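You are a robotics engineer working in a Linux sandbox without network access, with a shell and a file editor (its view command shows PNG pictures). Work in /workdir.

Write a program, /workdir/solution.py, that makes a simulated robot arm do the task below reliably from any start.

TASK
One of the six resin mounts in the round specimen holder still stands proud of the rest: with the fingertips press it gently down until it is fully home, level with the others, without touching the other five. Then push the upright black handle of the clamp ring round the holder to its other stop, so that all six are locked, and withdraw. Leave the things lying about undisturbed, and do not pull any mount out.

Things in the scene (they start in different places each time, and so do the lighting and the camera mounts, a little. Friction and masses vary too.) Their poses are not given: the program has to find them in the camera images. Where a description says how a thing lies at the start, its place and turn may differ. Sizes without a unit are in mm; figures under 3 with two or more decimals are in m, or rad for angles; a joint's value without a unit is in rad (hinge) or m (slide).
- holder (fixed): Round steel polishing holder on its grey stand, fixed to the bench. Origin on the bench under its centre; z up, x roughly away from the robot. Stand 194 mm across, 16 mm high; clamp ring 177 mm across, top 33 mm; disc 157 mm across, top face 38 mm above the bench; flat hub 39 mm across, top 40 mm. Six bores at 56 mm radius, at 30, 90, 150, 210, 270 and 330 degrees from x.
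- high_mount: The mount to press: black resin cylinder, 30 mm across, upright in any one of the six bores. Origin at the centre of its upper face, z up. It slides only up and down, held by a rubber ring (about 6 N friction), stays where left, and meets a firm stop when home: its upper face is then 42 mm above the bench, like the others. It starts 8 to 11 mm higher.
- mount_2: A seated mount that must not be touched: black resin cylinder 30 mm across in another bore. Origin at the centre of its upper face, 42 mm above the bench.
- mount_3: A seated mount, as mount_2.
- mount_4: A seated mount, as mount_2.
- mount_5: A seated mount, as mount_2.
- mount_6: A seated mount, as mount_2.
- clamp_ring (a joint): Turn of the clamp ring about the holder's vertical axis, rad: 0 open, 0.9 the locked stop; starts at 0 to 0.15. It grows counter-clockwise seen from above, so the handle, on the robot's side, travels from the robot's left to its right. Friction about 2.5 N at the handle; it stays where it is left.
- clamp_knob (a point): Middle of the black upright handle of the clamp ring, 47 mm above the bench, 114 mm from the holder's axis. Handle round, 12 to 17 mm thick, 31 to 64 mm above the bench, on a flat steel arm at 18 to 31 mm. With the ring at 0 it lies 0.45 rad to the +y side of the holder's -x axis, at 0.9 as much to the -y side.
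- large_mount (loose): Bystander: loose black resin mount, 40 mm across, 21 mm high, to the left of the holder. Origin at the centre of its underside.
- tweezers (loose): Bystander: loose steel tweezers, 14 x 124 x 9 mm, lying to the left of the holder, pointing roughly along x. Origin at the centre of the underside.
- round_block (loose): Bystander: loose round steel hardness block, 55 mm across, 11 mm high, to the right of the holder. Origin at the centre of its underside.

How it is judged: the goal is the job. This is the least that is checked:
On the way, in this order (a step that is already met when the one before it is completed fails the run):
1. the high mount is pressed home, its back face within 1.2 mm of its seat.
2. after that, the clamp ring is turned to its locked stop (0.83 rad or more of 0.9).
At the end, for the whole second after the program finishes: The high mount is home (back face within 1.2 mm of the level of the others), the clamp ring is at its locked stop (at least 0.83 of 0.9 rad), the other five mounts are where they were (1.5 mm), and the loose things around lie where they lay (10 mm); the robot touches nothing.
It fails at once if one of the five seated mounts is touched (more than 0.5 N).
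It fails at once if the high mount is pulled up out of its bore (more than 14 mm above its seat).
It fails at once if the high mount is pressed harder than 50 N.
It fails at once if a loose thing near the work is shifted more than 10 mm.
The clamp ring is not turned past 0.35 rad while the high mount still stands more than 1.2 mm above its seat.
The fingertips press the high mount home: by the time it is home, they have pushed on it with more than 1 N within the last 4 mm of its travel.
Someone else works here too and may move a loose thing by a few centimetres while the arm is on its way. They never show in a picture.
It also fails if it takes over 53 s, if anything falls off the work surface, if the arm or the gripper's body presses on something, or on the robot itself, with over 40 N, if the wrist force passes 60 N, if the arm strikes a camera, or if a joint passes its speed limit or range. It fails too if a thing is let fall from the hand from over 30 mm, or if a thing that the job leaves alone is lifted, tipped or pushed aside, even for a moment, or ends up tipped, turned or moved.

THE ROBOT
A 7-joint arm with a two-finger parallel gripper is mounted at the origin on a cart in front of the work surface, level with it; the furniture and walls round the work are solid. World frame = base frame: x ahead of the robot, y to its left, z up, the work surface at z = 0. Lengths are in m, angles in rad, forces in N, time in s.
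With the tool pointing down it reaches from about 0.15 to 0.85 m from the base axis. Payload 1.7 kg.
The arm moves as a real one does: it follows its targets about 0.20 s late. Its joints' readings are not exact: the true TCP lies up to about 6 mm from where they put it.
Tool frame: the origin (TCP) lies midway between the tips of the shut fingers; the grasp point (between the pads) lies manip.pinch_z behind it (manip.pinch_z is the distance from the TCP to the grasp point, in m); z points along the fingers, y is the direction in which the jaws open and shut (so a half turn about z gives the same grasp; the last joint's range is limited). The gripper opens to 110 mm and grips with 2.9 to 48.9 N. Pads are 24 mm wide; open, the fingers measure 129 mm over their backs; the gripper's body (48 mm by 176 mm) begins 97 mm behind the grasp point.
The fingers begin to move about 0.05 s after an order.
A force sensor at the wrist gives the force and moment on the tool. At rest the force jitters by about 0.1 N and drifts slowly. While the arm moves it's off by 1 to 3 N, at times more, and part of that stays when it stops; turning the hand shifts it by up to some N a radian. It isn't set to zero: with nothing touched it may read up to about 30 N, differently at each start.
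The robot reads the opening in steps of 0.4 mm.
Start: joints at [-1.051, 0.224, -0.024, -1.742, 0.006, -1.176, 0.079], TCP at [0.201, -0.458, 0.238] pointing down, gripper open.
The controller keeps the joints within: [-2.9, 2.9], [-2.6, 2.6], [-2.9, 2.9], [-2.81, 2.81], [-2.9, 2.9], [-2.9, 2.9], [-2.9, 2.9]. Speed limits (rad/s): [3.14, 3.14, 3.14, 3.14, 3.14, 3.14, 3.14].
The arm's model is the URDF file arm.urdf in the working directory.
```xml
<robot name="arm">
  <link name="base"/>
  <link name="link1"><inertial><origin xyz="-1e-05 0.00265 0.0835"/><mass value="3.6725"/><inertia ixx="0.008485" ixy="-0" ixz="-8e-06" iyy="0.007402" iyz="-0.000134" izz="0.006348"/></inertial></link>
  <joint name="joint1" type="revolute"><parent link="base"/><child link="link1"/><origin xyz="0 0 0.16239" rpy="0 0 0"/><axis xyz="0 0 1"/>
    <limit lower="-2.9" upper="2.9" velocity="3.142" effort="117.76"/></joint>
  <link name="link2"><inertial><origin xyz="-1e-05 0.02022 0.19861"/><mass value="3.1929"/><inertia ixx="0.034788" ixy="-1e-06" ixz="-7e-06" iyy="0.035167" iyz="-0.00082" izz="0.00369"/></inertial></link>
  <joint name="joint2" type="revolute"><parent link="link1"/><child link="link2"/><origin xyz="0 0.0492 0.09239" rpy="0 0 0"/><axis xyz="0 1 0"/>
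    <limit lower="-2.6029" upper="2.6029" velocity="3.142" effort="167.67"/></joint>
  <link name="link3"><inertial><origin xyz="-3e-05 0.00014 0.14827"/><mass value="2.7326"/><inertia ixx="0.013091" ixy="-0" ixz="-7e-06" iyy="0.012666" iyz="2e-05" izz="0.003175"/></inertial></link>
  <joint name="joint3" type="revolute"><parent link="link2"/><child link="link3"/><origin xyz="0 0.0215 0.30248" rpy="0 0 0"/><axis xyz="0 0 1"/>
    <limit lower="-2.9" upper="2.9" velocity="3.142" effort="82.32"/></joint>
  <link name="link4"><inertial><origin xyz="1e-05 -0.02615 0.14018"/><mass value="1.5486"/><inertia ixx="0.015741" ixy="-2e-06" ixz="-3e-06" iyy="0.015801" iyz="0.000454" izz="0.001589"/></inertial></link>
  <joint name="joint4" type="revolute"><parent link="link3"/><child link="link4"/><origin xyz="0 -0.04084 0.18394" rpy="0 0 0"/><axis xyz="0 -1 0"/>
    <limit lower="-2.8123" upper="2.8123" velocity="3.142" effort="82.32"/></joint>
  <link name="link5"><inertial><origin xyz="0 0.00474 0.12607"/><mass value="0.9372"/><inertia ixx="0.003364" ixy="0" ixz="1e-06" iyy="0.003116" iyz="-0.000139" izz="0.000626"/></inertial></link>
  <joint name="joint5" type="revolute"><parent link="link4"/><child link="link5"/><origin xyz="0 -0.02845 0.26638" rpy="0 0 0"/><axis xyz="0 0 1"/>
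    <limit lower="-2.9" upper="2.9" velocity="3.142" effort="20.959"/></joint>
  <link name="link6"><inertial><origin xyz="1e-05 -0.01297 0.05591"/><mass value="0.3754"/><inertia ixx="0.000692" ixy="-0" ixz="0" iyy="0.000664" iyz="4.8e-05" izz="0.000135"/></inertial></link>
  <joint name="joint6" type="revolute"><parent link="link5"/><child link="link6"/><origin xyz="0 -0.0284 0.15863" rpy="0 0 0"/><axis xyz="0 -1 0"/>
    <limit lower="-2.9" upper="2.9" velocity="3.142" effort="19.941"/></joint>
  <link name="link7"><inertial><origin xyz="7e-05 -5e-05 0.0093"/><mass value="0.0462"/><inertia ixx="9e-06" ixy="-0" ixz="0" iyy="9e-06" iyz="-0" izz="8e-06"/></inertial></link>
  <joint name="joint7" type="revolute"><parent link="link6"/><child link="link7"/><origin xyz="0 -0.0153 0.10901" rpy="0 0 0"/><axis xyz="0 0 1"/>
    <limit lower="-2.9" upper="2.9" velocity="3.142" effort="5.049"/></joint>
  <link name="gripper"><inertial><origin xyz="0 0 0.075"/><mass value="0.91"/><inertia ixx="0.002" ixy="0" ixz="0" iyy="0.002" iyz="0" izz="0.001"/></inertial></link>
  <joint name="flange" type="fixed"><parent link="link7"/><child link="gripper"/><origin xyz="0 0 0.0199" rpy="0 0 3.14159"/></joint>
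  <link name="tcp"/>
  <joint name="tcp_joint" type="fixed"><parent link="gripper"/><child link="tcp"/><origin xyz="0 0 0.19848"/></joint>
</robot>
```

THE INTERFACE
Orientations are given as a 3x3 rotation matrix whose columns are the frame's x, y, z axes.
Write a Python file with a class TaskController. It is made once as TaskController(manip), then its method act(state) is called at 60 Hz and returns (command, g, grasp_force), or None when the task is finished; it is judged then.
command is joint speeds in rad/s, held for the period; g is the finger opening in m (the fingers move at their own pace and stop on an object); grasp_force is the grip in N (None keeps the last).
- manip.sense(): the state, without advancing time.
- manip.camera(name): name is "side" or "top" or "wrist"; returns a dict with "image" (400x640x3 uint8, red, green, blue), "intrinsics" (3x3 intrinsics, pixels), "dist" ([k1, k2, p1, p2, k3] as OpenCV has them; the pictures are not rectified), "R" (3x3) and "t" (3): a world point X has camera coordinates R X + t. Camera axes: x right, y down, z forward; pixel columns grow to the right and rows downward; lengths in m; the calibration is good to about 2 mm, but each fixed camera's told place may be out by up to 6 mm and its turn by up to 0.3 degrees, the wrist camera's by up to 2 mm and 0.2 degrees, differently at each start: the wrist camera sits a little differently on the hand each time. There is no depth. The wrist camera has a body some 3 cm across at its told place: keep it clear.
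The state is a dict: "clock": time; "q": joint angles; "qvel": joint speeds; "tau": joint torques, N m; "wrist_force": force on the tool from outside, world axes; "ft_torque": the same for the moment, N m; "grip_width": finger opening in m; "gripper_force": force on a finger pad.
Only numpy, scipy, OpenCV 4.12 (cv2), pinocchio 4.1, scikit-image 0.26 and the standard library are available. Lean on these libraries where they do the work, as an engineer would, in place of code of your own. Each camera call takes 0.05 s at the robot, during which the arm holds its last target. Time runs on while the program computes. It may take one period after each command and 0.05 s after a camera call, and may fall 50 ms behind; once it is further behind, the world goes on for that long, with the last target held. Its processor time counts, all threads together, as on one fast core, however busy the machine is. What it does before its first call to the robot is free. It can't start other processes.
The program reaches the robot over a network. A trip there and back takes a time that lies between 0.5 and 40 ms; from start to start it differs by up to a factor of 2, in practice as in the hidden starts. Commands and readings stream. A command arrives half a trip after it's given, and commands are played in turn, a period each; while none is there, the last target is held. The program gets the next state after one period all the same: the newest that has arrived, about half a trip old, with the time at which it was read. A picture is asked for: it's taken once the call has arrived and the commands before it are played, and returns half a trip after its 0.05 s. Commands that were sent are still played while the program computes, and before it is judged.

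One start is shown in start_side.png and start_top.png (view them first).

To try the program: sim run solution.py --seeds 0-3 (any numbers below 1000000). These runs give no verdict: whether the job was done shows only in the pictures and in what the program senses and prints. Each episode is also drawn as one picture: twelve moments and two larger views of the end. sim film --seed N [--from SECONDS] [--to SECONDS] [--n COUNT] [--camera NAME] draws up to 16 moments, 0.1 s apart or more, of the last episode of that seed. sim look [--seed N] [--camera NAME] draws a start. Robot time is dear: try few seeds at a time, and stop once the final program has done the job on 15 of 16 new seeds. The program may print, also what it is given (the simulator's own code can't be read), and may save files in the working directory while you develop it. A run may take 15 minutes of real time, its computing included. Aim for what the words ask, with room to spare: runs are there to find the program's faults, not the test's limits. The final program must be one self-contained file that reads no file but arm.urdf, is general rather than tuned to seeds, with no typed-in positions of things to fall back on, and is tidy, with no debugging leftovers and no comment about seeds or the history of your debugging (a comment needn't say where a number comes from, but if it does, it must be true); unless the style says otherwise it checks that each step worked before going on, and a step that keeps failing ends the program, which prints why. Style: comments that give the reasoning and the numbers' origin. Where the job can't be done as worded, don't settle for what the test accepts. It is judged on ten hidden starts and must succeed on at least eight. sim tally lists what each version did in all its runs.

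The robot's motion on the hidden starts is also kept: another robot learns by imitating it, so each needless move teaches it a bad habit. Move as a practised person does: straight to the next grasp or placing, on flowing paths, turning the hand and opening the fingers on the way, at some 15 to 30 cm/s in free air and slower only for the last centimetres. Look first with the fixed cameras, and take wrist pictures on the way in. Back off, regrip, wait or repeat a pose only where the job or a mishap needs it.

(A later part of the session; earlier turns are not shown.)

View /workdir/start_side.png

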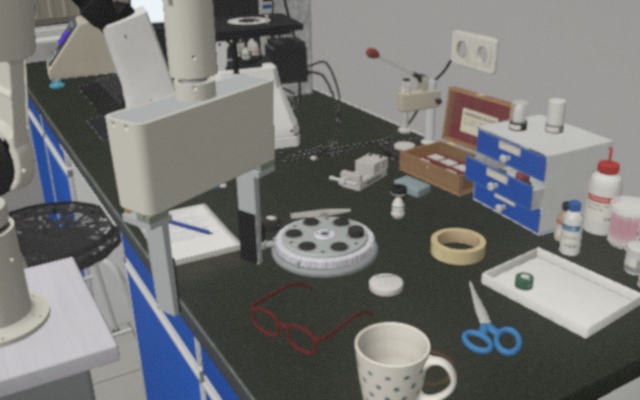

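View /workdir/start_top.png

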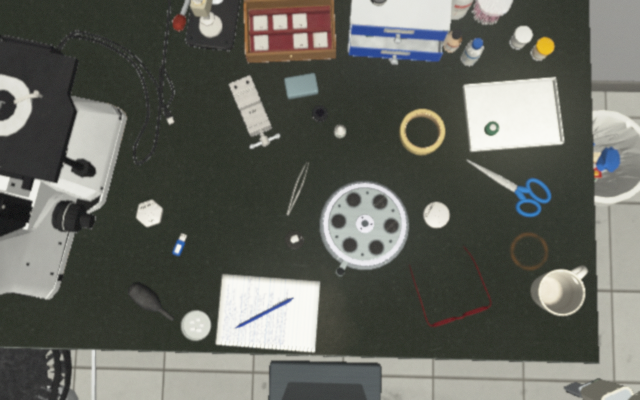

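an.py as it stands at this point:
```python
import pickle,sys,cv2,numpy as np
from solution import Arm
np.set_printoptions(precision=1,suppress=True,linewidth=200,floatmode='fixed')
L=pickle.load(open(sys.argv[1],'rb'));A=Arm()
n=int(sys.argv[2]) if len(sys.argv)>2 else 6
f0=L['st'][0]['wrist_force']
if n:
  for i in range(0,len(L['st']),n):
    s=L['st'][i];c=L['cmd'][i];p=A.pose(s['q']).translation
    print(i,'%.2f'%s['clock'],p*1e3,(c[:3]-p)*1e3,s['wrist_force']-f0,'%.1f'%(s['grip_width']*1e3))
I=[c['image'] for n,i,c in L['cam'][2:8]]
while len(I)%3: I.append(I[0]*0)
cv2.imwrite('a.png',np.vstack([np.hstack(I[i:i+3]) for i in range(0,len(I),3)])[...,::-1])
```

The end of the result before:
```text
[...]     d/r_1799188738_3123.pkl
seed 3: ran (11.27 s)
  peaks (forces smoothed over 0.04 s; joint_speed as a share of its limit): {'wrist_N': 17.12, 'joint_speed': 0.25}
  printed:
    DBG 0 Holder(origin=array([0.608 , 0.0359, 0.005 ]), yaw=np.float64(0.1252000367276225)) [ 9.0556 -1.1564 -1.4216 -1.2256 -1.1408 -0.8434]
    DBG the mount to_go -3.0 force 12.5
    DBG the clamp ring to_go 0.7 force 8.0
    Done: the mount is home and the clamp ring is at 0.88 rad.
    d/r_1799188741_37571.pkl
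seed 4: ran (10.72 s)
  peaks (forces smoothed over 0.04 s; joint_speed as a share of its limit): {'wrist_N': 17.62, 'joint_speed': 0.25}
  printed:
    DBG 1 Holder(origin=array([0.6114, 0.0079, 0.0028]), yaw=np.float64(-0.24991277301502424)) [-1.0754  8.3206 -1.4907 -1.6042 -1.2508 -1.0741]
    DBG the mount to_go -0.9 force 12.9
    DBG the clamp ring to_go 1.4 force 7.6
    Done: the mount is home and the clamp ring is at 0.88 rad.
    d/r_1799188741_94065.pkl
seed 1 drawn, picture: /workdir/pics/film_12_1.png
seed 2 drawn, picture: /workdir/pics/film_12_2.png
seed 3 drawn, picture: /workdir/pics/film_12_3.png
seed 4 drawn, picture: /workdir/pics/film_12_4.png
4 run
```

```bash
cd /workdir; python3 an.py d/r_*_37571.pkl | tail -n +14; sim film --seed 3 --from 3.5 --to 9.8 --n 16 --camera wrist
```

View /workdir/a.png

```text
78 1.45 [ 360.7 -270.9  216.7] [40.0 48.1 -8.7] [ 1.8 -0.7  0.3] 0.4
84 1.55 [ 378.0 -250.5  214.0] [40.0 48.1 -9.8] [ 0.3 -2.2 -0.8] 0.4
90 1.65 [ 395.2 -230.1  210.6] [ 40.0  48.0 -10.4] [-1.7 -0.0  0.8] 0.4
96 1.75 [ 411.5 -209.4  206.3] [ 41.0  47.6 -10.3] [ 0.6 -1.1  0.9] 0.4
102 1.85 [ 428.5 -189.1  202.2] [ 41.2  47.5 -10.9] [-0.6 -2.3  0.2] 0.4
108 1.95 [ 445.7 -168.9  198.1] [ 41.1  47.5 -11.8] [ 0.6 -2.7 -0.2] 0.4
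114 2.05 [ 462.9 -148.7  193.6] [ 41.0  47.5 -12.7] [-2.4  0.3 -0.3] 0.4
120 2.15 [ 480.0 -128.5  188.8] [ 40.9  47.4 -13.8] [-1.6  0.3  0.8] 0.4
126 2.25 [ 497.1 -108.4  183.5] [ 40.8  47.2 -15.1] [0.7 0.4 0.7] 0.4
132 2.43 [525.7 -74.3 173.5] [ 29.1  32.9 -12.1] [-0.0  0.1  1.3] 0.4
138 2.53 [535.7 -63.2 169.4] [ 36.1  41.5 -15.7] [-1.5 -1.1  0.9] 0.4
144 2.63 [550.2 -47.9 163.9] [ 38.5  45.6 -18.9] [ 1.4  0.2 -2.3] 0.4
150 2.73 [566.6 -29.1 156.7] [ 38.9  45.8 -21.6] [0.8 0.7 0.6] 0.4
156 2.83 [583.3  -9.8 148.3] [ 38.2  44.8 -25.3] [0.1 0.4 0.9] 0.4
162 2.93 [599.9   9.3 138.7] [ 36.3  42.3 -30.9] [-1.2 -0.2 -0.8] 0.4
168 3.03 [616.1  27.7 127.1] [ 31.0  36.1 -37.7] [-1.2 -0.8 -0.9] 0.4
174 3.13 [631.1  44.8 112.8] [ 20.5  24.0 -38.7] [-1.2  1.1 -0.0] 0.4
180 3.23 [642.4  58.3  95.9] [ 10.1  11.4 -30.7] [ 0.2 -0.5 -0.3] 0.4
186 3.33 [648.3  67.0  80.2] [  4.2   2.7 -17.9] [ 0.5 -0.8 -1.0] 0.4
192 3.43 [650.5  69.8  69.7] [ 2.1 -0.1 -9.9] [-1.7  0.5 -0.3] 0.4
198 3.53 [652.1  69.5  65.0] [ 0.5  0.2 -7.6] [-0.8  0.6 -0.5] 0.4
204 3.63 [653.4  69.3  62.4] [-0.8  0.4 -7.6] [-0.4 -0.1 -0.5] 0.4
210 3.73 [653.6  69.3  59.7] [-1.0  0.4 -7.4] [-0.7  0.1  0.3] 0.4
216 3.83 [653.2  69.4  56.7] [-0.6  0.3 -6.1] [-0.4  0.7 -0.3] 0.4
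222 3.93 [653.0  69.5  54.0] [-0.4  0.2 -4.7] [-1.7  0.7  5.6] 0.4
228 4.03 [653.0  69.5  52.6] [-0.4  0.2 -4.1] [-2.3 -0.2  5.5] 0.4
234 4.13 [653.0  69.5  51.2] [-0.4  0.2 -3.4] [-2.3 -0.1  5.3] 0.4
240 4.23 [653.0  69.5  50.2] [-0.4  0.2 -3.0] [-2.2  0.1  5.3] 0.4
246 4.33 [653.0  69.5  49.4] [-0.5  0.2 -2.9] [-2.7 -0.4  5.0] 0.4
252 4.43 [653.0  69.5  48.6] [-0.5  0.2 -2.9] [-2.8 -0.1  5.5] 0.4
258 4.53 [653.0  69.5  47.9] [-0.5  0.2 -2.9] [-2.9  0.1  5.3] 0.4
264 4.63 [653.0  69.5  47.2] [-0.5  0.2 -2.9] [-2.9  0.1  5.4] 0.4
270 4.73 [653.0  69.5  46.5] [-0.5  0.2 -2.9] [-2.6  0.1  5.2] 0.4
276 4.83 [653.0  69.5  45.8] [-0.5  0.2 -2.9] [-2.8  0.5  5.1] 0.4
282 4.93 [653.0  69.5  45.1] [-0.5  0.2 -2.9] [-2.6  0.2  5.1] 0.4
288 5.03 [653.0  69.5  44.4] [-0.5  0.2 -2.9] [-2.5  0.1  4.9] 0.4
294 5.13 [653.1  69.5  44.0] [-0.5  0.2 -3.2] [-3.6 -0.0  9.5] 0.4
300 5.23 [653.1  69.5  44.0] [-0.5  0.2 -3.4] [-5.0  0.0 12.6] 0.4
306 5.33 [653.1  69.5  44.0] [-0.8  0.3  1.7] [-6.3  0.1 15.9] 0.4
312 5.43 [653.1  69.5  44.0] [-4.0  0.8 14.3] [-6.4  0.0 15.4] 0.4
318 5.53 [652.6  69.5  45.1] [-14.4   2.8  29.0] [ 0.0  0.6 -1.4] 0.4
324 5.63 [648.3  69.7  53.7] [-29.1   5.9  33.2] [ 0.0 -0.0 -0.7] 0.4
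330 5.73 [640.0  71.9  68.1] [-46.0   8.2  26.3] [-0.5  0.3  1.1] 0.4
336 5.83 [624.0  74.7  81.5] [-56.3  10.1  13.7] [-0.1  0.2 -0.4] 0.4
342 5.93 [602.1  77.8  90.6] [-59.5  11.4  -1.1] [-0.4  1.6  1.1] 0.4
348 6.03 [577.4  82.7  93.8] [-53.1   9.7 -15.6] [-1.4 -0.6  0.6] 0.4
354 6.13 [553.1  88.1  90.5] [-39.3   6.2 -27.2] [-0.5 -1.3  0.2] 0.4
360 6.23 [533.4  91.4  81.6] [-22.8   3.5 -30.7] [-2.9  0.1  0.3] 0.4
366 6.33 [520.1  93.7  69.0] [-10.0   0.8 -23.0] [-1.9  0.9 -1.4] 0.4
372 6.43 [513.7  94.5  57.7] [ -5.5  -3.4 -11.7] [-0.6  0.1 -1.4] 0.4
378 6.53 [511.2  94.2  50.5] [-5.8 -8.5 -4.5] [-1.4  0.2 -0.8] 0.4
384 6.63 [509.1  91.3  47.5] [ -6.8 -12.7  -1.5] [ 0.2  1.6 -0.0] 0.4
390 6.73 [506.2  86.7  45.9] [ -6.7 -15.6   0.1] [-0.4  0.9  0.2] 0.4
396 6.83 [504.0  81.9  45.9] [ -6.7 -18.5   0.1] [-0.9  3.3 -0.1] 0.4
402 6.93 [501.3  74.9  45.9] [ -5.6 -19.3   0.1] [-0.1  2.6  0.5] 0.4
408 7.03 [498.9  67.3  45.9] [ -4.4 -19.6   0.1] [-0.2  1.9  0.6] 0.4
414 7.13 [497.1  59.5  45.9] [ -3.1 -19.8   0.1] [ 0.8  3.1 -1.4] 0.4
420 7.23 [495.9  51.6  45.9] [ -1.8 -19.9   0.1] [0.2 2.2 0.4] 0.4
426 7.33 [495.1  43.7  45.9] [ -0.5 -19.9   0.1] [-2.0  2.0  1.8] 0.4
432 7.43 [495.0  35.7  45.9] [  0.7 -19.9   0.1] [-0.8  2.7  0.5] 0.4
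438 7.53 [495.4  27.8  45.9] [  2.0 -19.8   0.1] [0.2 1.9 1.5] 0.4
444 7.63 [496.3  19.8  46.2] [  2.9 -18.2  -0.2] [-1.1  3.5 -2.8] 0.4
450 7.73 [497.7  12.2  46.2] [  2.9 -14.7  -0.2] [-0.2  2.1 -1.9] 0.4
456 7.83 [499.2   5.8  46.1] [  2.4 -11.0  -0.1] [ 0.5  1.7 -0.8] 0.4
462 7.93 [500.7   1.0  46.1] [ 1.6 -8.0 -0.1] [-0.6  3.6 -0.5] 0.4
468 8.03 [501.8  -2.3  46.1] [ 1.0 -5.8 -0.1] [ 0.0  2.8 -0.8] 0.4
474 8.13 [502.3  -4.9  46.1] [ 0.9 -4.3 -0.1] [-0.6  2.4 -0.5] 0.4
480 8.23 [502.9  -6.8  46.1] [ 0.9 -3.6 -0.2] [-0.6  3.4 -0.2] 0.4
486 8.33 [503.3  -8.3  46.1] [ 0.9 -3.2 -0.1] [-0.1  3.0  0.0] 0.4
492 8.43 [503.7  -9.4  46.1] [ 1.0 -3.1 -0.1] [-1.3  5.1  1.1] 0.4
498 8.53 [503.7  -9.6  46.0] [ 1.6 -4.0 -0.0] [-3.1  6.9  3.0] 0.4
504 8.63 [503.6  -9.7  46.0] [ 1.5 -3.6  0.0] [-4.9  9.5  5.1] 0.4
510 8.73 [503.6  -9.8  45.9] [-1.4  2.5  1.3] [-6.6 11.1  7.0] 0.4
516 8.83 [503.5  -9.7  46.0] [-3.1  6.1  9.5] [-5.8  7.9  5.7] 0.4
522 8.93 [502.8  -9.6  47.1] [-3.2  7.4 25.4] [-0.9 -0.4 -1.1] 0.4
528 9.03 [500.0  -7.2  53.6] [-0.6  5.6 43.7] [-0.6  0.9 -1.6] 0.4
534 9.13 [498.2  -4.2  68.1] [ 1.2  2.6 53.1] [-1.5  0.2 -2.5] 0.4
540 9.23 [498.6  -3.2  89.7] [ 0.8  1.7 47.3] [-1.3  0.7 -1.0] 0.4
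546 9.33 [499.4  -3.0 112.2] [-0.1  1.4 32.5] [-2.3 -1.9  0.1] 0.4
552 9.43 [499.8  -2.8 129.9] [-0.4  1.3 16.1] [-2.7 -0.3  0.7] 0.4
558 9.53 [499.8  -2.5 140.1] [-0.5  0.9  5.9] [-1.7 -0.5  1.1] 0.4
564 9.63 [499.4  -2.2 143.8] [-0.0  0.6  2.2] [-1.8 -0.1  0.1] 0.4
picture: /workdir/pics/part_1_3.png
```

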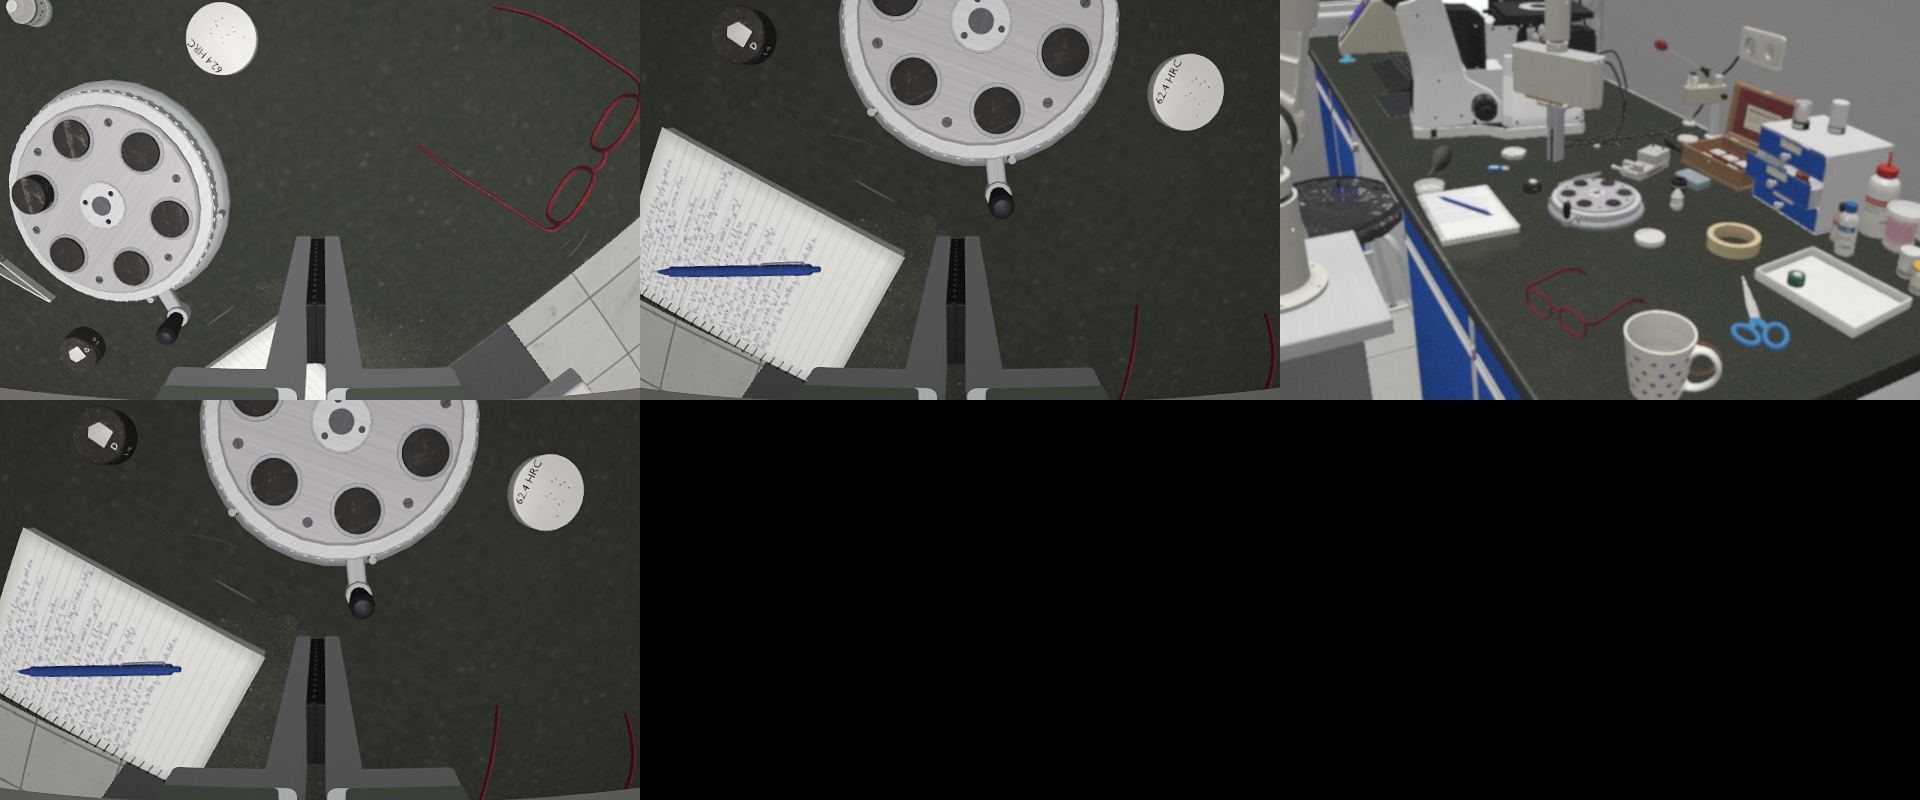

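View /workdir/pics/part_1_3.png

```bash
cd /workdir; cat solution.py
```

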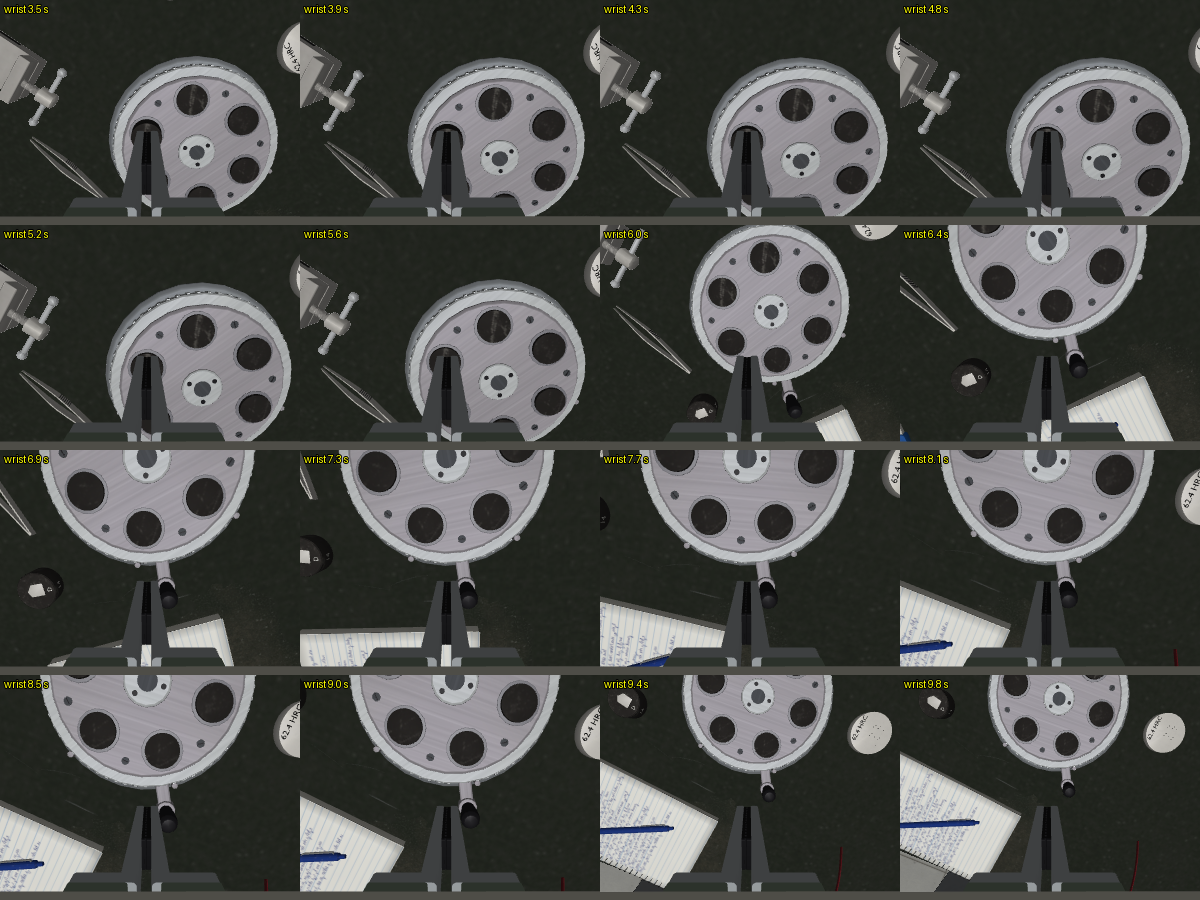

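```text
"""Press the proud mount home, then push the clamp ring's handle to its locked stop.

The top camera finds the holder and its handle and the side camera tells which mount is
proud. A wrist picture on the way in places the holder relative to the hand, which cancels
most of the fixed cameras' and the joint readings' errors. Both pushes are made with shut
fingers and are ended by the wrist force. Units: m, rad, N, s.
"""
from collections import deque
from dataclasses import dataclass

import cv2
import numpy as np
import pinocchio as pin
from scipy.ndimage import gaussian_filter1d, map_coordinates
from scipy.optimize import approx_fprime, least_squares

cv2.setNumThreads(1)  # processor time is charged for all threads together

DT = 1 / 60
UP = np.array([0.0, 0.0, 1.0])

# Geometry, from the task description.
BORE_CIRCLE = 0.056
BORE_ANGLES = np.radians(30 + 60 * np.arange(6))
MOUNT_RADIUS = 0.015
DISC_RADIUS, DISC_TOP = 0.0785, 0.038
RING_RADIUS, RING_TOP = 0.0885, 0.033
SEATED_TOP = 0.042
PROUD_MIN, PROUD_MAX = 0.008, 0.011
PROUD_MEAN = (PROUD_MIN + PROUD_MAX) / 2
HANDLE_CIRCLE, HANDLE_RADIUS = 0.114, 0.0085
HANDLE_FOOT, HANDLE_TOP = 0.031, 0.064
HANDLE_OPEN = np.pi - 0.45  # bearing of the handle in the holder's frame at ring angle 0
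RING_START_MAX, RING_LOCKED = 0.15, 0.9
FINGER_THICKNESS = (0.129 - 0.110) / 2  # width over the backs less the opening
# While the back of a finger pushes the handle, the TCP trails it by this angle.
TRAIL = (FINGER_THICKNESS + HANDLE_RADIUS) / HANDLE_CIRCLE

# Motion.
TRAVEL_SPEED = 0.27
ACCELERATION = 0.8
JOINT_SPEED = 2.0  # well under the limit of 3.14
LAG = 0.2  # the arm follows its targets this late
GRIP_FORCE = 20.0  # above the firmest push on the handle, so the shut fingers stay put
# Horizontal distances from the holder for the wrist picture and, should it be of no use,
# for two more. At the first the holder is in full view and not yet behind the fingers.
LOOK_DISTANCES = (0.18, 0.15, 0.12)
# Error allowed for after the wrist picture: twice its calibration error (2 mm and 0.2 deg).
POSE_MARGIN = 0.006
MIN_CLARITY = 0.2  # the handle scores about 0.45 in find_ring_angle, the bare bench about 0


@dataclass(frozen=True)
class Push:
    """How to push a part against friction as far as its stop."""
    name: str
    speed: float  # while the stop is still far off
    landing: float  # speed on meeting the stop
    firm: float  # force that only the stop can give: about twice the friction or more
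    limit: float  # force at which the part counts as jammed


# After a push is halted the force still grows by landing speed * lag * stiffness. The arm's
# stiffness was measured as 5.5 N/mm downwards and 2.3 N/mm sideways: some 8 N and 5 N.
PRESS = Push("the mount", speed=0.025, landing=0.007, firm=12.0, limit=28.0)
TURN = Push("the clamp ring", speed=0.08, landing=0.012, firm=7.5, limit=18.0)


class Failure(Exception):
    """A step did not work and the job cannot go on."""


def radial(angle):
    """Horizontal unit vector(s) with the given bearing(s)."""
    return np.stack([np.cos(angle), np.sin(angle), np.zeros_like(angle)], axis=-1)


# ---------------------------------------------------------------------------- vision

@dataclass
class Holder:
    origin: np.ndarray
    yaw: float

    def bores(self):
        """The six bores' centres, at bench level."""
        return self.origin + BORE_CIRCLE * radial(self.yaw + BORE_ANGLES)

    def handle_bearing(self, ring):
        return self.yaw + HANDLE_OPEN + ring


class View:
    """One grey picture with its calibration."""

    def __init__(self, shot):
        self.grey = cv2.cvtColor(shot["image"], cv2.COLOR_RGB2GRAY).astype(np.float32)
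        self.K = np.asarray(shot["intrinsics"], float)
        self.dist = np.asarray(shot["dist"], float)
        self.R, self.t = np.asarray(shot["R"], float), np.asarray(shot["t"], float)
        self.eye = -self.R.T @ self.t

    def project(self, points):
        pixels, _ = cv2.projectPoints(points.reshape(-1, 3), cv2.Rodrigues(self.R)[0],
                                      self.t, self.K, self.dist)
        return pixels.reshape(*points.shape[:-1], 2)

    def on_plane(self, pixels, z):
        """World points at height z that are seen at the given pixels."""
        rays = cv2.undistortPoints(np.float64(pixels).reshape(-1, 1, 2), self.K, self.dist)
        rays = np.c_[rays[:, 0], np.ones(len(rays))] @ self.R
        return self.eye + rays * (z - self.eye[2]) / rays[:, 2:]

    def sample(self, pixels):
        """Grey levels at fractional pixels; NaN outside the picture."""
        return map_coordinates(self.grey, [pixels[..., 1], pixels[..., 0]], order=1, cval=np.nan)


def find_holder(top):
    """Rough holder pose (yaw modulo 60 degrees): the best hexagon of dark round spots."""
    radius = MOUNT_RADIUS * top.K[0, 0] / (top.eye[2] - SEATED_TOP)
    half = int(round(1.45 * radius))  # the bright disc reaches 1.5 radii from a bore's centre
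    distance = np.hypot(*np.mgrid[-half:half + 1, -half:half + 1])
    spot = np.clip((distance - radius) / 2, -0.5, 0.5).astype(np.float32)
    match = np.pad(cv2.matchTemplate(top.grey, spot, cv2.TM_CCOEFF_NORMED), half)
    rows, cols = np.nonzero((match > 0.6) & (match == cv2.dilate(match, np.ones((half, half)))))
    if len(rows) < 5:
        raise Failure("the top camera shows no mounts")
    spots = top.on_plane(np.c_[cols, rows], SEATED_TOP) - SEATED_TOP * UP

    # Two neighbouring bores and the centre form an equilateral triangle.
    slack = 0.006  # three pixels
    spacing = np.linalg.norm(spots[:, None] - spots, axis=-1)
    best, best_misses = None, np.full(6, slack)
    for i, j in np.argwhere(abs(spacing - BORE_CIRCLE) < slack):
        side = spots[j] - spots[i]
        bearing = np.arctan2(side[1], side[0]) - 2 * np.pi / 3
        holder = Holder(spots[i] - BORE_CIRCLE * radial(bearing),
                        bearing % (np.pi / 3) - BORE_ANGLES[0])
        misses = np.linalg.norm(holder.bores()[:, None] - spots, axis=-1).min(axis=1)
        misses = np.minimum(misses, slack)
        if misses.sum() < best_misses.sum():
            best, best_misses = holder, misses
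    if np.count_nonzero(best_misses < slack) < 5:
        raise Failure("the top camera shows no circle of six mounts")
    return best


def find_edges(view, pixels, normals, span):
    """Resin-to-steel edges within span pixels along the normals: (found, their pixels).

    The edge is the steepest rise in the logarithm of the grey level, which prefers the
    black resin's edge to the outer edge of the grey collar round each bore.
    """
    steps = np.arange(-span - 1, span + 1.01, 0.5)
    profile = view.sample(pixels[..., None, :] + steps[:, None] * normals[..., None, :])
    profile = np.log(profile + 10)  # the offset keeps noise in the black from counting
    rise = np.nan_to_num(profile[..., 4:] - profile[..., :-4])  # over two pixels
    steps = steps[2:-2]
    found = rise.max(axis=-1) > 0.2
    rise = rise[found]
    peak = steps[np.argmax(rise * (1 - 0.3 * (steps / span) ** 2), axis=-1)]
    weight = np.maximum(rise, 0) ** 2 * (abs(steps - peak[:, None]) < 1.6)
    shift = weight @ steps / weight.sum(axis=-1)
    return found, pixels[found] + shift[:, None] * normals[found]


def fit_holder(view, guess, lifts, reach):
    """Refine the holder's pose on the outlines of the black mounts against the steel.

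    lifts: how far each mount is taken to stand proud; reach: how far off the guess may be.
    A mount's outline is its upper rim on the side away from the camera and its foot on the
    near side. Returns the pose, and each mount's measured lift (NaN where it is hidden).
    """
    outward = radial(np.linspace(0, 2 * np.pi, 24, endpoint=False))
    far = (guess.bores() - view.eye) @ outward.T + MOUNT_RADIUS > 0

    def circles(x, z):
        centres = Holder(x[:3], x[3]).bores()
        return view.project(centres[:, None] + MOUNT_RADIUS * outward + z * UP)

    def outline(x):
        return circles(x, np.where(far, SEATED_TOP + x[5:, None], DISC_TOP)[..., None])

    # Unknowns: origin, yaw, the pixels by which blur shifts an edge, and the six lifts.
    # A loose pull towards the start values holds those that the picture does not show.
    start = np.r_[guess.origin, guess.yaw, 0.0, lifts]
    spread = np.r_[0.02, 0.02, 0.004, 0.1, 0.5, np.full(6, 0.004)]
    pixels_per_metre = view.K[0, 0] / np.linalg.norm(guess.origin + DISC_TOP * UP - view.eye)
    feet = circles(start, DISC_TOP)
    along = np.roll(feet, -1, axis=1) - np.roll(feet, 1, axis=1)
    normals = along[..., ::-1] * [-1, 1] / np.linalg.norm(along, axis=-1, keepdims=True)

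    def across(x):
        return (outline(x) * normals).sum(axis=-1).ravel() + x[4]

    # The model is all but linear, so one Jacobian serves throughout: the arm is kept waiting less.
    slopes = approx_fprime(start, across, 1e-5)
    x = start
    for search in (reach, reach / 2, 0.002):
        span = max(search * pixels_per_metre, 3.0)
        found, edges = find_edges(view, outline(x), normals, span)
        measured, used = (edges * normals[found]).sum(axis=-1), found.ravel()
        jacobian = np.vstack([slopes[used], np.diag(1 / spread)])
        fit = least_squares(lambda x: np.r_[across(x)[used] - measured, (x - start) / spread], x,
                            jac=lambda x: jacobian.copy(), x_scale=spread, loss="cauchy",
                            f_scale=span / 4, max_nfev=12)
        x = fit.x

    agrees = np.zeros_like(found)
    agrees[found] = abs(fit.fun[:len(edges)]) < 1.0
    if np.count_nonzero(agrees.mean(axis=1) > 0.5) < 3:
        raise Failure("the mounts' outlines do not fit the holder")
    seen = (agrees & far).sum(axis=1) > 0.6 * far.sum(axis=1)
    return Holder(x[:3], x[3]), np.where(seen, x[5:], np.nan)


def find_proud_mount(side, holder):
    """Index of the proud mount in the side picture, from two cues.

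    It hides steel that a seated mount leaves bright; and, which also works for the farthest
    mounts that stand against the dark bench, it shows its shaded wall where a seated mount
    shows its lit face.
    """
    circle = radial(np.linspace(0, 2 * np.pi, 48, endpoint=False))

    def silhouette(centre, *rims):
        points = np.vstack([centre + r * circle + z * UP for r, z in rims])
        hull = cv2.convexHull(np.int32(np.round(side.project(points) * 16)))
        return cv2.fillConvexPoly(np.zeros(side.grey.shape, np.uint8), hull, 1, shift=4)

    def mount(centre, top):
        return silhouette(centre, (MOUNT_RADIUS, DISC_TOP), (MOUNT_RADIUS, top)) > 0

    body = silhouette(holder.origin, (DISC_RADIUS, DISC_TOP), (RING_RADIUS, RING_TOP))
    resin = np.any([mount(bore, SEATED_TOP) for bore in holder.bores()], axis=0)
    steel = (cv2.erode(body, np.ones((3, 3))) > 0) & ~resin
    bright, dark = np.median(side.grey[steel]), np.median(side.grey[resin])
    scores = []
    for bore in holder.bores():
        crescent = mount(bore, SEATED_TOP + PROUD_MIN) & ~resin
        hidden = np.sum((bright + dark) / 2 - side.grey[crescent & steel]) / crescent.sum()
        to_eye = side.eye - bore
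        facing = radial(np.arctan2(to_eye[1], to_eye[0]) + np.linspace(-0.8, 0.8, 11))
        heights = SEATED_TOP + PROUD_MIN * np.linspace(0.125, 0.75, 4)
        wall = side.sample(side.project(bore + MOUNT_RADIUS * facing + heights[:, None, None] * UP))
        scores.append(hidden / (bright - dark) - wall.mean() / dark)
    return int(np.argmax(scores))


def find_ring_angle(view, holder, low, high):
    """Ring angle between low and high, and how clearly it shows (0 to about 1).

    The mark is the bright steel arm between the stand's rim (97 mm) and the handle
    (105 mm), with the handle's black top just beyond it.
    """
    step = 0.002
    angles = np.arange(low - 0.2, high + 0.2, step)  # the margin feeds the smoothing
    outward = radial(holder.handle_bearing(angles))

    def grey(radii, z):
        points = holder.origin + radii[:, None, None] * outward + z * UP
        return view.sample(view.project(points)).mean(axis=0)

    arm = grey(np.linspace(0.100, 0.104, 5), HANDLE_FOOT)
    cap = grey(HANDLE_CIRCLE + np.linspace(-0.003, 0.003, 5), HANDLE_TOP)
    steel = np.nanmedian(grey(np.array([(DISC_RADIUS + RING_RADIUS) / 2]), RING_TOP))
    # Smoothing over about the arm's half width puts the peak on its centre line.
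    score = gaussian_filter1d(np.nan_to_num((arm - cap) / steel), 0.05 / step)
    best = np.argmax(np.where((angles >= low) & (angles <= high), score, -np.inf))
    return angles[best], score[best]


def survey(top, side):
    """Holder pose, ring angle and index of the proud mount, from the fixed cameras."""
    holder, _ = fit_holder(top, find_holder(top), np.zeros(6), 0.006)
    # The bores repeat every 60 degrees; only the true yaw has the handle in its start range.
    options = [Holder(holder.origin, holder.yaw + k * np.pi / 3) for k in (-1, 0, 1)]
    marks = [find_ring_angle(top, h, -0.05, RING_START_MAX + 0.05) for h in options]
    holder, (ring, clarity) = max(zip(options, marks), key=lambda option: option[1][1])
    if clarity < MIN_CLARITY:
        raise Failure("the top camera does not show the clamp ring's handle")
    # The two cameras may disagree by some 15 mm, so the side picture gets its own fit.
    from_side, _ = fit_holder(side, holder, np.zeros(6), 0.016)
    return holder, ring, find_proud_mount(side, from_side)


def inspect(wrist, holder, proud):
    """Holder pose and index of the proud mount, as a wrist picture corrects them."""
    holder, lifts = fit_holder(wrist, holder, PROUD_MEAN * np.eye(6)[proud], 0.016)
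    print('DBG',proud,holder,lifts*1e3)
    raised = np.flatnonzero(lifts - np.nanmedian(lifts) > PROUD_MEAN / 2)
    if len(raised) == 1:
        return holder, raised[0]
    if len(raised) == 0 and np.isnan(lifts[proud]):
        return holder, proud
    raise Failure("the cameras disagree on which mount is proud")


# ---------------------------------------------------------------------------- motion

def behind_handle(holder, ring):
    """Bearing at which the fingers come down: with a gap of 10 mm to the handle."""
    return holder.handle_bearing(ring) - TRAIL - 0.010 / HANDLE_CIRCLE


def bezier(*controls):
    """Points along the Bezier curve with the given control points."""
    s = np.linspace(0, 1, 200)[:, None]
    while len(controls) > 1:
        controls = [(1 - s) * a + s * b for a, b in zip(controls, controls[1:])]
    return controls[0]


def schedule(path, start_speed, end_speed):
    """One point of the path per period, as fast as speed limit and acceleration allow."""
    chords = np.diff(path, axis=0)
    lengths = np.linalg.norm(chords, axis=1)
    turn = np.linalg.norm(np.diff(chords / lengths[:, None], axis=0), axis=1)
    cornering = np.sqrt(ACCELERATION * lengths[1:] / (turn + 1e-9))
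    speed = np.minimum(np.r_[start_speed, cornering, end_speed], TRAVEL_SPEED)
    for i, length in enumerate(lengths):
        speed[i + 1] = min(speed[i + 1], np.sqrt(speed[i] ** 2 + 2 * ACCELERATION * length))
    for i, length in reversed(list(enumerate(lengths))):
        speed[i] = min(speed[i], np.sqrt(speed[i + 1] ** 2 + 2 * ACCELERATION * length))
    times = np.r_[0, np.cumsum(2 * lengths / (speed[1:] + speed[:-1]))]
    ticks = np.linspace(0, times[-1], int(np.ceil(times[-1] / DT)) + 1)[1:]
    return np.stack([np.interp(ticks, times, axis) for axis in path.T], axis=1)


def ease(start, end, count):
    """count values going smoothly from start to end."""
    return start + (end - start) * (1 - np.cos(np.linspace(0, np.pi, count))) / 2


class Arm:
    """Turns targets for the downward-pointing hand into joint speeds.

    The hand's heading is the bearing of its x axis, the side on which the camera sits.
    point and heading are the targets; the real arm follows them about 0.2 s late.
    """

    def __init__(self):
        self.model = pin.buildModelFromUrdf("arm.urdf")
        self.data = self.model.createData()
        self.tcp = self.model.getFrameId("tcp")

    def begin(self, q):
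        self.q = np.array(q, float)
        pose = self.pose(self.q)
        self.point = pose.translation
        self.heading = np.arctan2(pose.rotation[1, 0], pose.rotation[0, 0])

    def pose(self, q):
        pin.framesForwardKinematics(self.model, self.data, np.asarray(q, float))
        return self.data.oMf[self.tcp].copy()

    def step(self, point, heading):
        """Joint speeds that bring the target to the given pose within one period."""
        self.point, self.heading = point, heading
        x = radial(heading)
        rotation = np.column_stack([x, np.cross(-UP, x), -UP])
        pose = self.pose(self.q)
        error = np.r_[point - pose.translation, pin.log3(rotation @ pose.rotation.T)]
        J = pin.computeFrameJacobian(self.model, self.data, self.q, self.tcp,
                                     pin.LOCAL_WORLD_ALIGNED)
        speeds = J.T @ np.linalg.solve(J @ J.T + 1e-6 * np.eye(6), error) / DT
        speeds /= max(1.0, abs(speeds).max() / JOINT_SPEED)
        self.q += speeds * DT
        return speeds


# ---------------------------------------------------------------------------- the job

class TaskController:
    """The steps are generators that yield one period's joint speeds at a time."""

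    def __init__(self, manip):
        self.manip = manip
        self.arm = Arm()
        self.tips = deque(maxlen=7)  # measured TCP over the last 0.1 s
        self.forces = deque(maxlen=12)  # wrist force over the last 0.2 s
        self.job = None

    def act(self, state):
        if self.job is None:
            self.arm.begin(state["q"])
            self.job = self.run()
        self.tips.append(self.arm.pose(state["q"]).translation)
        self.forces.append(np.array(state["wrist_force"]))
        speeds = next(self.job, None)
        return None if speeds is None else (speeds, 0.0, GRIP_FORCE)

    def run(self):
        try:
            holder, ring, proud = self.look_around()
            holder, proud = yield from self.reach_mount(holder, ring, proud)
            holder = yield from self.press_mount(holder)
            ring = yield from self.lock_ring(holder, ring)
            print(f"Done: the mount is home and the clamp ring is at {ring:.2f} rad.")
        except Failure as failure:
            print(f"Stopped: {failure}.")
            if self.arm.point[2] < 2 * HANDLE_TOP:
                yield from self.move(bezier(self.arm.point, self.arm.point + 0.1 * UP))
            yield from self.settle()

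    def view(self, camera):
        return View(self.manip.camera(camera))

    def move(self, path, heading=None, start_speed=0.0, end_speed=0.0):
        """Travel along the path, turning the hand to the heading on the way."""
        points = schedule(path, start_speed, end_speed)
        heading = self.arm.heading if heading is None else heading
        for point, turn in zip(points, ease(self.arm.heading, heading, len(points))):
            yield self.arm.step(point, turn)

    def settle(self):
        """Let the arm catch up with its target."""
        for _ in range(round(1.5 * LAG / DT)):
            yield self.arm.step(self.arm.point, self.arm.heading)

    def push(self, push, pose_at, distance):
        """Advance along pose_at(s) until a firm stop, which is expected at s = distance.

        The stop shows as a firm force together with a standstill at about the right place.
        """
        zero = np.mean(self.forces, axis=0)  # the sensor has an offset; nothing is touched yet
        s, speed = 0.0, PRESS.speed
        while True:
            ahead = (pose_at(s + 1e-4)[0] - pose_at(s)[0]) / 1e-4
            force = (zero - np.mean(list(self.forces)[-3:], axis=0)) @ ahead
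            to_go = distance - s + (self.arm.point - self.tips[-1]) @ ahead
            pace = (self.tips[-1] - self.tips[0]) @ ahead / (DT * (len(self.tips) - 1))
            if force > push.firm and pace < push.landing / 4 and abs(to_go) < POSE_MARGIN:
                print('DBG',push.name,'to_go %.1f force %.1f'%(to_go*1e3,force))
                return
            if force > push.limit:
                raise Failure(f"{push.name} is jammed {to_go * 1000:.0f} mm before its stop")
            if to_go < -POSE_MARGIN:
                raise Failure(f"the stop of {push.name} was not felt")
            # Closing the remaining distance at 4/s slows the arm in time despite its lag.
            wanted = np.clip(4 * (distance - s), push.landing, push.speed)
            if force > push.firm:
                wanted = push.landing / 2 if abs(to_go) < POSE_MARGIN else push.landing
            speed = min(wanted, speed + ACCELERATION * DT / 4)
            s += speed * DT
            yield self.arm.step(*pose_at(s))

    def look_around(self):
        """Survey the scene with the fixed cameras, with fresh pictures if that fails."""
        for tries_left in (2, 1, 0):
            try:
                return survey(self.view("top"), self.view("side"))
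            except Failure:
                if not tries_left:
                    raise

    def reach_mount(self, holder, ring, proud):
        """Swoop to just above the proud mount, correcting the aim from a wrist picture.

        The hand takes the heading it will need at the handle, so it only ever turns one way.
        """
        def above_mount():
            return holder.bores()[proud] + (SEATED_TOP + PROUD_MAX + POSE_MARGIN) * UP

        heading = behind_handle(holder, ring) - np.pi
        goal = above_mount()
        # The control point above the goal keeps the hand high over the things on the bench
        # and ends the curve straight downwards.
        points = schedule(bezier(self.arm.point, goal + 0.13 * UP, goal), 0.0, PRESS.speed)
        headings = ease(self.arm.heading, heading, len(points))
        looks = list(LOOK_DISTANCES)
        for i in range(len(points)):
            if looks and np.linalg.norm((self.tips[-1] - holder.origin)[:2]) < looks[0]:
                try:
                    holder, proud = inspect(self.view("wrist"), holder, proud)
                except Failure:
                    looks.pop(0)
                    if not looks:
                        raise
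                else:
                    looks.clear()
                    points[i:] += ease(0, 1, len(points) - i)[:, None] * (above_mount() - goal)
            yield self.arm.step(points[i], headings[i])
        return holder, proud

    def press_mount(self, holder):
        """Press straight down to the mount's stop. Returns the holder at the height felt."""
        start, heading = self.arm.point, self.arm.heading
        yield from self.push(PRESS, lambda s: (start - s * UP, heading),
                             start[2] - holder.origin[2] - SEATED_TOP)
        return Holder(np.r_[holder.origin[:2], self.tips[-1][2] - SEATED_TOP], holder.yaw)

    def lock_ring(self, holder, ring):
        """Push the handle to its stop, withdraw, and look whether it is there."""
        for _ in range(2):
            yield from self.turn_ring(holder, ring)
            ring, clarity = find_ring_angle(self.view("wrist"), holder, 0.0, RING_LOCKED + 0.1)
            if clarity < MIN_CLARITY:
                raise Failure("the handle cannot be seen after the push")
            if ring > RING_LOCKED - POSE_MARGIN / HANDLE_CIRCLE:
                return ring
        raise Failure(f"the clamp ring stays at {ring:.2f} rad")

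    def turn_ring(self, holder, ring):
        # With the fingertips 44 mm up, a finger's flat back covers 20 mm of the handle and
        # clears its steel arm by 13 mm and the loose things, wherever they lie, by 23 mm.
        centre = holder.origin + 0.044 * UP
        first = behind_handle(holder, ring)
        last = holder.handle_bearing(RING_LOCKED) - TRAIL

        def pose_at(s):
            bearing = first + s / HANDLE_CIRCLE
            return centre + HANDLE_CIRCLE * radial(bearing), bearing - np.pi

        # An arch, upright at both ends, that passes well above the mounts and the handle.
        entry, heading = pose_at(0.0)
        rise = 0.07 * UP
        yield from self.move(bezier(self.arm.point, self.arm.point + rise, entry + rise, entry),
                             heading, end_speed=PRESS.speed)
        yield from self.push(TURN, pose_at, (last - first) * HANDLE_CIRCLE)

        # Ease off the handle before rising, so that the finger does not drag on it.
        clear = self.arm.point + 0.014 * radial(self.arm.heading + np.pi / 2)
        yield from self.move(bezier(self.arm.point, clear, clear, clear + 0.1 * UP))
        yield from self.settle()
```

```bash
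cd /workdir; python3 - <<'E'
s=open('solution.py').read()
s=s.replace('''    print('DBG',proud,holder,lifts*1e3)\n''','').replace('''                print('DBG',push.name,'to_go %.1f force %.1f'%(to_go*1e3,force))\n''','')
s=s.replace('''/ HANDLE_CIRCLE

# Motion.''','''/ HANDLE_CIRCLE
# A low collar round each bore hides the mount's foot; its height is from wrist pictures.
MOUNT_FOOT = DISC_TOP + 0.0013

# Motion.''')
s=s.replace('x[5:, None], DISC_TOP)','x[5:, None], MOUNT_FOOT)').replace('circles(start, DISC_TOP)','circles(start, MOUNT_FOOT)')
s=s.replace('(0.18, 0.15, 0.12)','(0.17, 0.14, 0.11)')
open('solution.py','w').write(s)
E
cat > t1.py <<'E'
import pickle,glob,time,numpy as np
from solution import *
rng=np.random.default_rng(0)
D=[pickle.load(open(f,'rb'))['cam'] for f in sorted(glob.glob('d/r_*'))]
for err in (0.008,0.014,0.02,0.026):
    bw=bs=n=0;T=0
    for C in D:
        top,side,w=[View(c[2]) for c in C[:3]]
        h,r,k=survey(top,side);hw,kw=inspect(w,h,k);assert k==kw
        hs,_=fit_holder(side,h,np.zeros(6),*([] if 'CAMERA_SLACK' in dir() else [.016]))
        for i in range(12):
            n+=1
            e=err*radial(rng.uniform(0,7))+rng.uniform(-.007,.007)*UP;dy=rng.uniform(-.015,.015)
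            try:
                t=time.process_time();h2,k2=inspect(w,Holder(hw.origin+e,hw.yaw+dy),rng.integers(6));T+=time.process_time()-t
                if k2!=k or np.linalg.norm(h2.origin-hw.origin)>.0015: bw+=1;print('wrong wrist',k2==k,(h2.origin-hw.origin).round(4))
            except Failure: bw+=1
            try:
                h2,_=fit_holder(side,Holder(hs.origin+e,hs.yaw+dy),np.zeros(6),*([] if 'CAMERA_SLACK' in dir() else [.016]))
                bs+=find_proud_mount(side,h2)!=k
            except Failure: bs+=1
    print(err,n,'bad wrist',bw,'bad side',bs,T/n)
E
OPENBLAS_NUM_THREADS=1 python3 t1.py
```

```text
0.008 60 bad wrist 0 bad side 0 0.019496793083333366
wrong wrist False [ 0.     -0.      0.0001]
wrong wrist True [ 0.     -0.      0.0016]
wrong wrist False [-0.     -0.      0.0006]
0.014 60 bad wrist 6 bad side 0 0.02202558379999999
wrong wrist True [-0.0002 -0.0012  0.001 ]
wrong wrist False [-0.     -0.0003  0.0007]
wrong wrist False [0.0001 0.0001 0.0003]
wrong wrist False [0.0001 0.0001 0.    ]
0.02 60 bad wrist 52 bad side 3 0.004091493483333272
0.026 60 bad wrist 60 bad side 35 0.0
```

```bash
cd /workdir; python3 - <<'E'
s=open('solution.py').read()
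def rep(a,b):
    global s
    assert s.count(a)==1,a
    s=s.replace(a,b)
rep('def fit_holder(view, guess, lifts, reach):','''def align_holder(view, guess):
    """Slide the guess over the bench to where its bores are darkest against their surround.

    Two cameras may each misplace the holder by 13 mm (6 mm, and 0.3 degrees at 1.3 m).
    """
    grid = np.linspace(-0.027, 0.027, 19)
    shifts = np.array([(x, y, 0.0) for x in grid for y in grid])
    centres = guess.bores() + SEATED_TOP * UP
    moved = view.project(centres + shifts[:, None]) - view.project(centres)
    outward = radial(np.linspace(0, 2 * np.pi, 8, endpoint=False))
    inside, outside = (view.sample(view.project(centres[:, None] + r * outward) + moved[:, :, None])
                       for r in (0.75 * MOUNT_RADIUS, 1.25 * MOUNT_RADIUS))
    best = np.argmax(np.nansum(outside - inside, axis=(1, 2)))
    return Holder(guess.origin + shifts[best], guess.yaw)


def fit_holder(view, guess, lift=0.0):''')
rep('''    lifts: how far each mount is taken to stand proud; reach: how far off the guess may be.
    A mount's outline is its upper rim on the side away from the camera and its foot on the
    near side. Returns the pose, and each mount's measured lift (NaN where it is hidden).
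''','''    A mount's outline is its upper rim on the side away from the camera and its foot on the
    near side. Returns the pose and each mount's lift above its seat (NaN where its rim
    cannot be made out); lift is the start value for all six.
''')
rep('0.0, lifts]','0.0, np.full(6, lift)]')
rep('(reach, reach / 2, 0.002)','(0.008, 0.005, 0.002)')
rep('find_holder(top), np.zeros(6), 0.006)','find_holder(top))')
rep('''    # The two cameras may disagree by some 15 mm, so the side picture gets its own fit.
    from_side, _ = fit_holder(side, holder, np.zeros(6), 0.016)''','''    # The cameras' calibrations disagree, so the side picture gets a fit of its own.
    from_side, _ = fit_holder(side, align_holder(side, holder))''')
rep('''    holder, lifts = fit_holder(wrist, holder, PROUD_MEAN * np.eye(6)[proud], 0.016)
    raised = np.flatnonzero(lifts - np.nanmedian(lifts) > PROUD_MEAN / 2)
    if len(raised) == 1:
        return holder, raised[0]
    if len(raised) == 0 and np.isnan(lifts[proud]):
        return holder, proud
    raise''','''    # Starting every mount halfway up keeps this check independent of the side camera's choice.
    halfway = PROUD_MEAN / 2
    holder, lifts = fit_holder(wrist, align_holder(wrist, holder), halfway)
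    raised, unseen = list(np.flatnonzero(lifts > halfway)), list(np.flatnonzero(np.isnan(lifts)))
    if raised == [proud] or (not raised and unseen == [proud]):
        return holder, proud
    if len(raised) == 1 and proud not in unseen:  # the sharper picture overrules
        return holder, raised[0]
    raise''')
rep("    # The model is all but linear, so one Jacobian serves throughout: the arm is kept waiting less.","    # The model is all but linear, so one Jacobian serves throughout, which saves time.")
rep('''path, heading=None, start_speed=0.0, end_speed=0.0):''','path, heading=None, end_speed=0.0):')
rep('points = schedule(path, start_speed, end_speed)','points = schedule(path, end_speed)')
rep('def schedule(path, start_speed, end_speed):','def schedule(path, end_speed):')
rep('per period, as fast as speed limit and acceleration allow.','per period, from rest, as fast as speed and acceleration allow.')
rep('np.r_[start_speed, cornering','np.r_[0.0, cornering')
rep('goal), 0.0, PRESS.speed)','goal), ENTRY_SPEED)')
rep('end_speed=PRESS.speed','end_speed=ENTRY_SPEED')
rep('s, speed = 0.0, PRESS.speed','s, speed = 0.0, ENTRY_SPEED')
rep('speed=0.025, landing','speed=ENTRY_SPEED, landing')
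rep('ACCELERATION = 0.8\n','ENTRY_SPEED = 0.025  # travel flows into a push at this speed, without a halt\nACCELERATION = 0.8\n')
rep('''MIN_CLARITY = 0.2  # the handle scores about 0.45 in find_ring_angle, the bare bench about 0
''','''# In top pictures find_ring_angle scores the handle about 0.45 and the bare bench about 0.
MIN_CLARITY = 0.2
''')
open('solution.py','w').write(s)
t=open('t1.py').read()
t=t.replace(",np.zeros(6),*([] if 'CAMERA_SLACK' in dir() else [.016]))","))").replace('fit_holder(side,','fit_holder(side,align_holder(side,')
open('t1.py','w').write(t)
E
OPENBLAS_NUM_THREADS=1 python3 t1.py
```

```text
0.008 60 bad wrist 4 bad side 0 0.022783731166666675
0.014 60 bad wrist 4 bad side 0 0.023425772266666717
0.02 60 bad wrist 1 bad side 0 0.02129969031666693
0.026 60 bad wrist 2 bad side 0 0.024357262316666677
```

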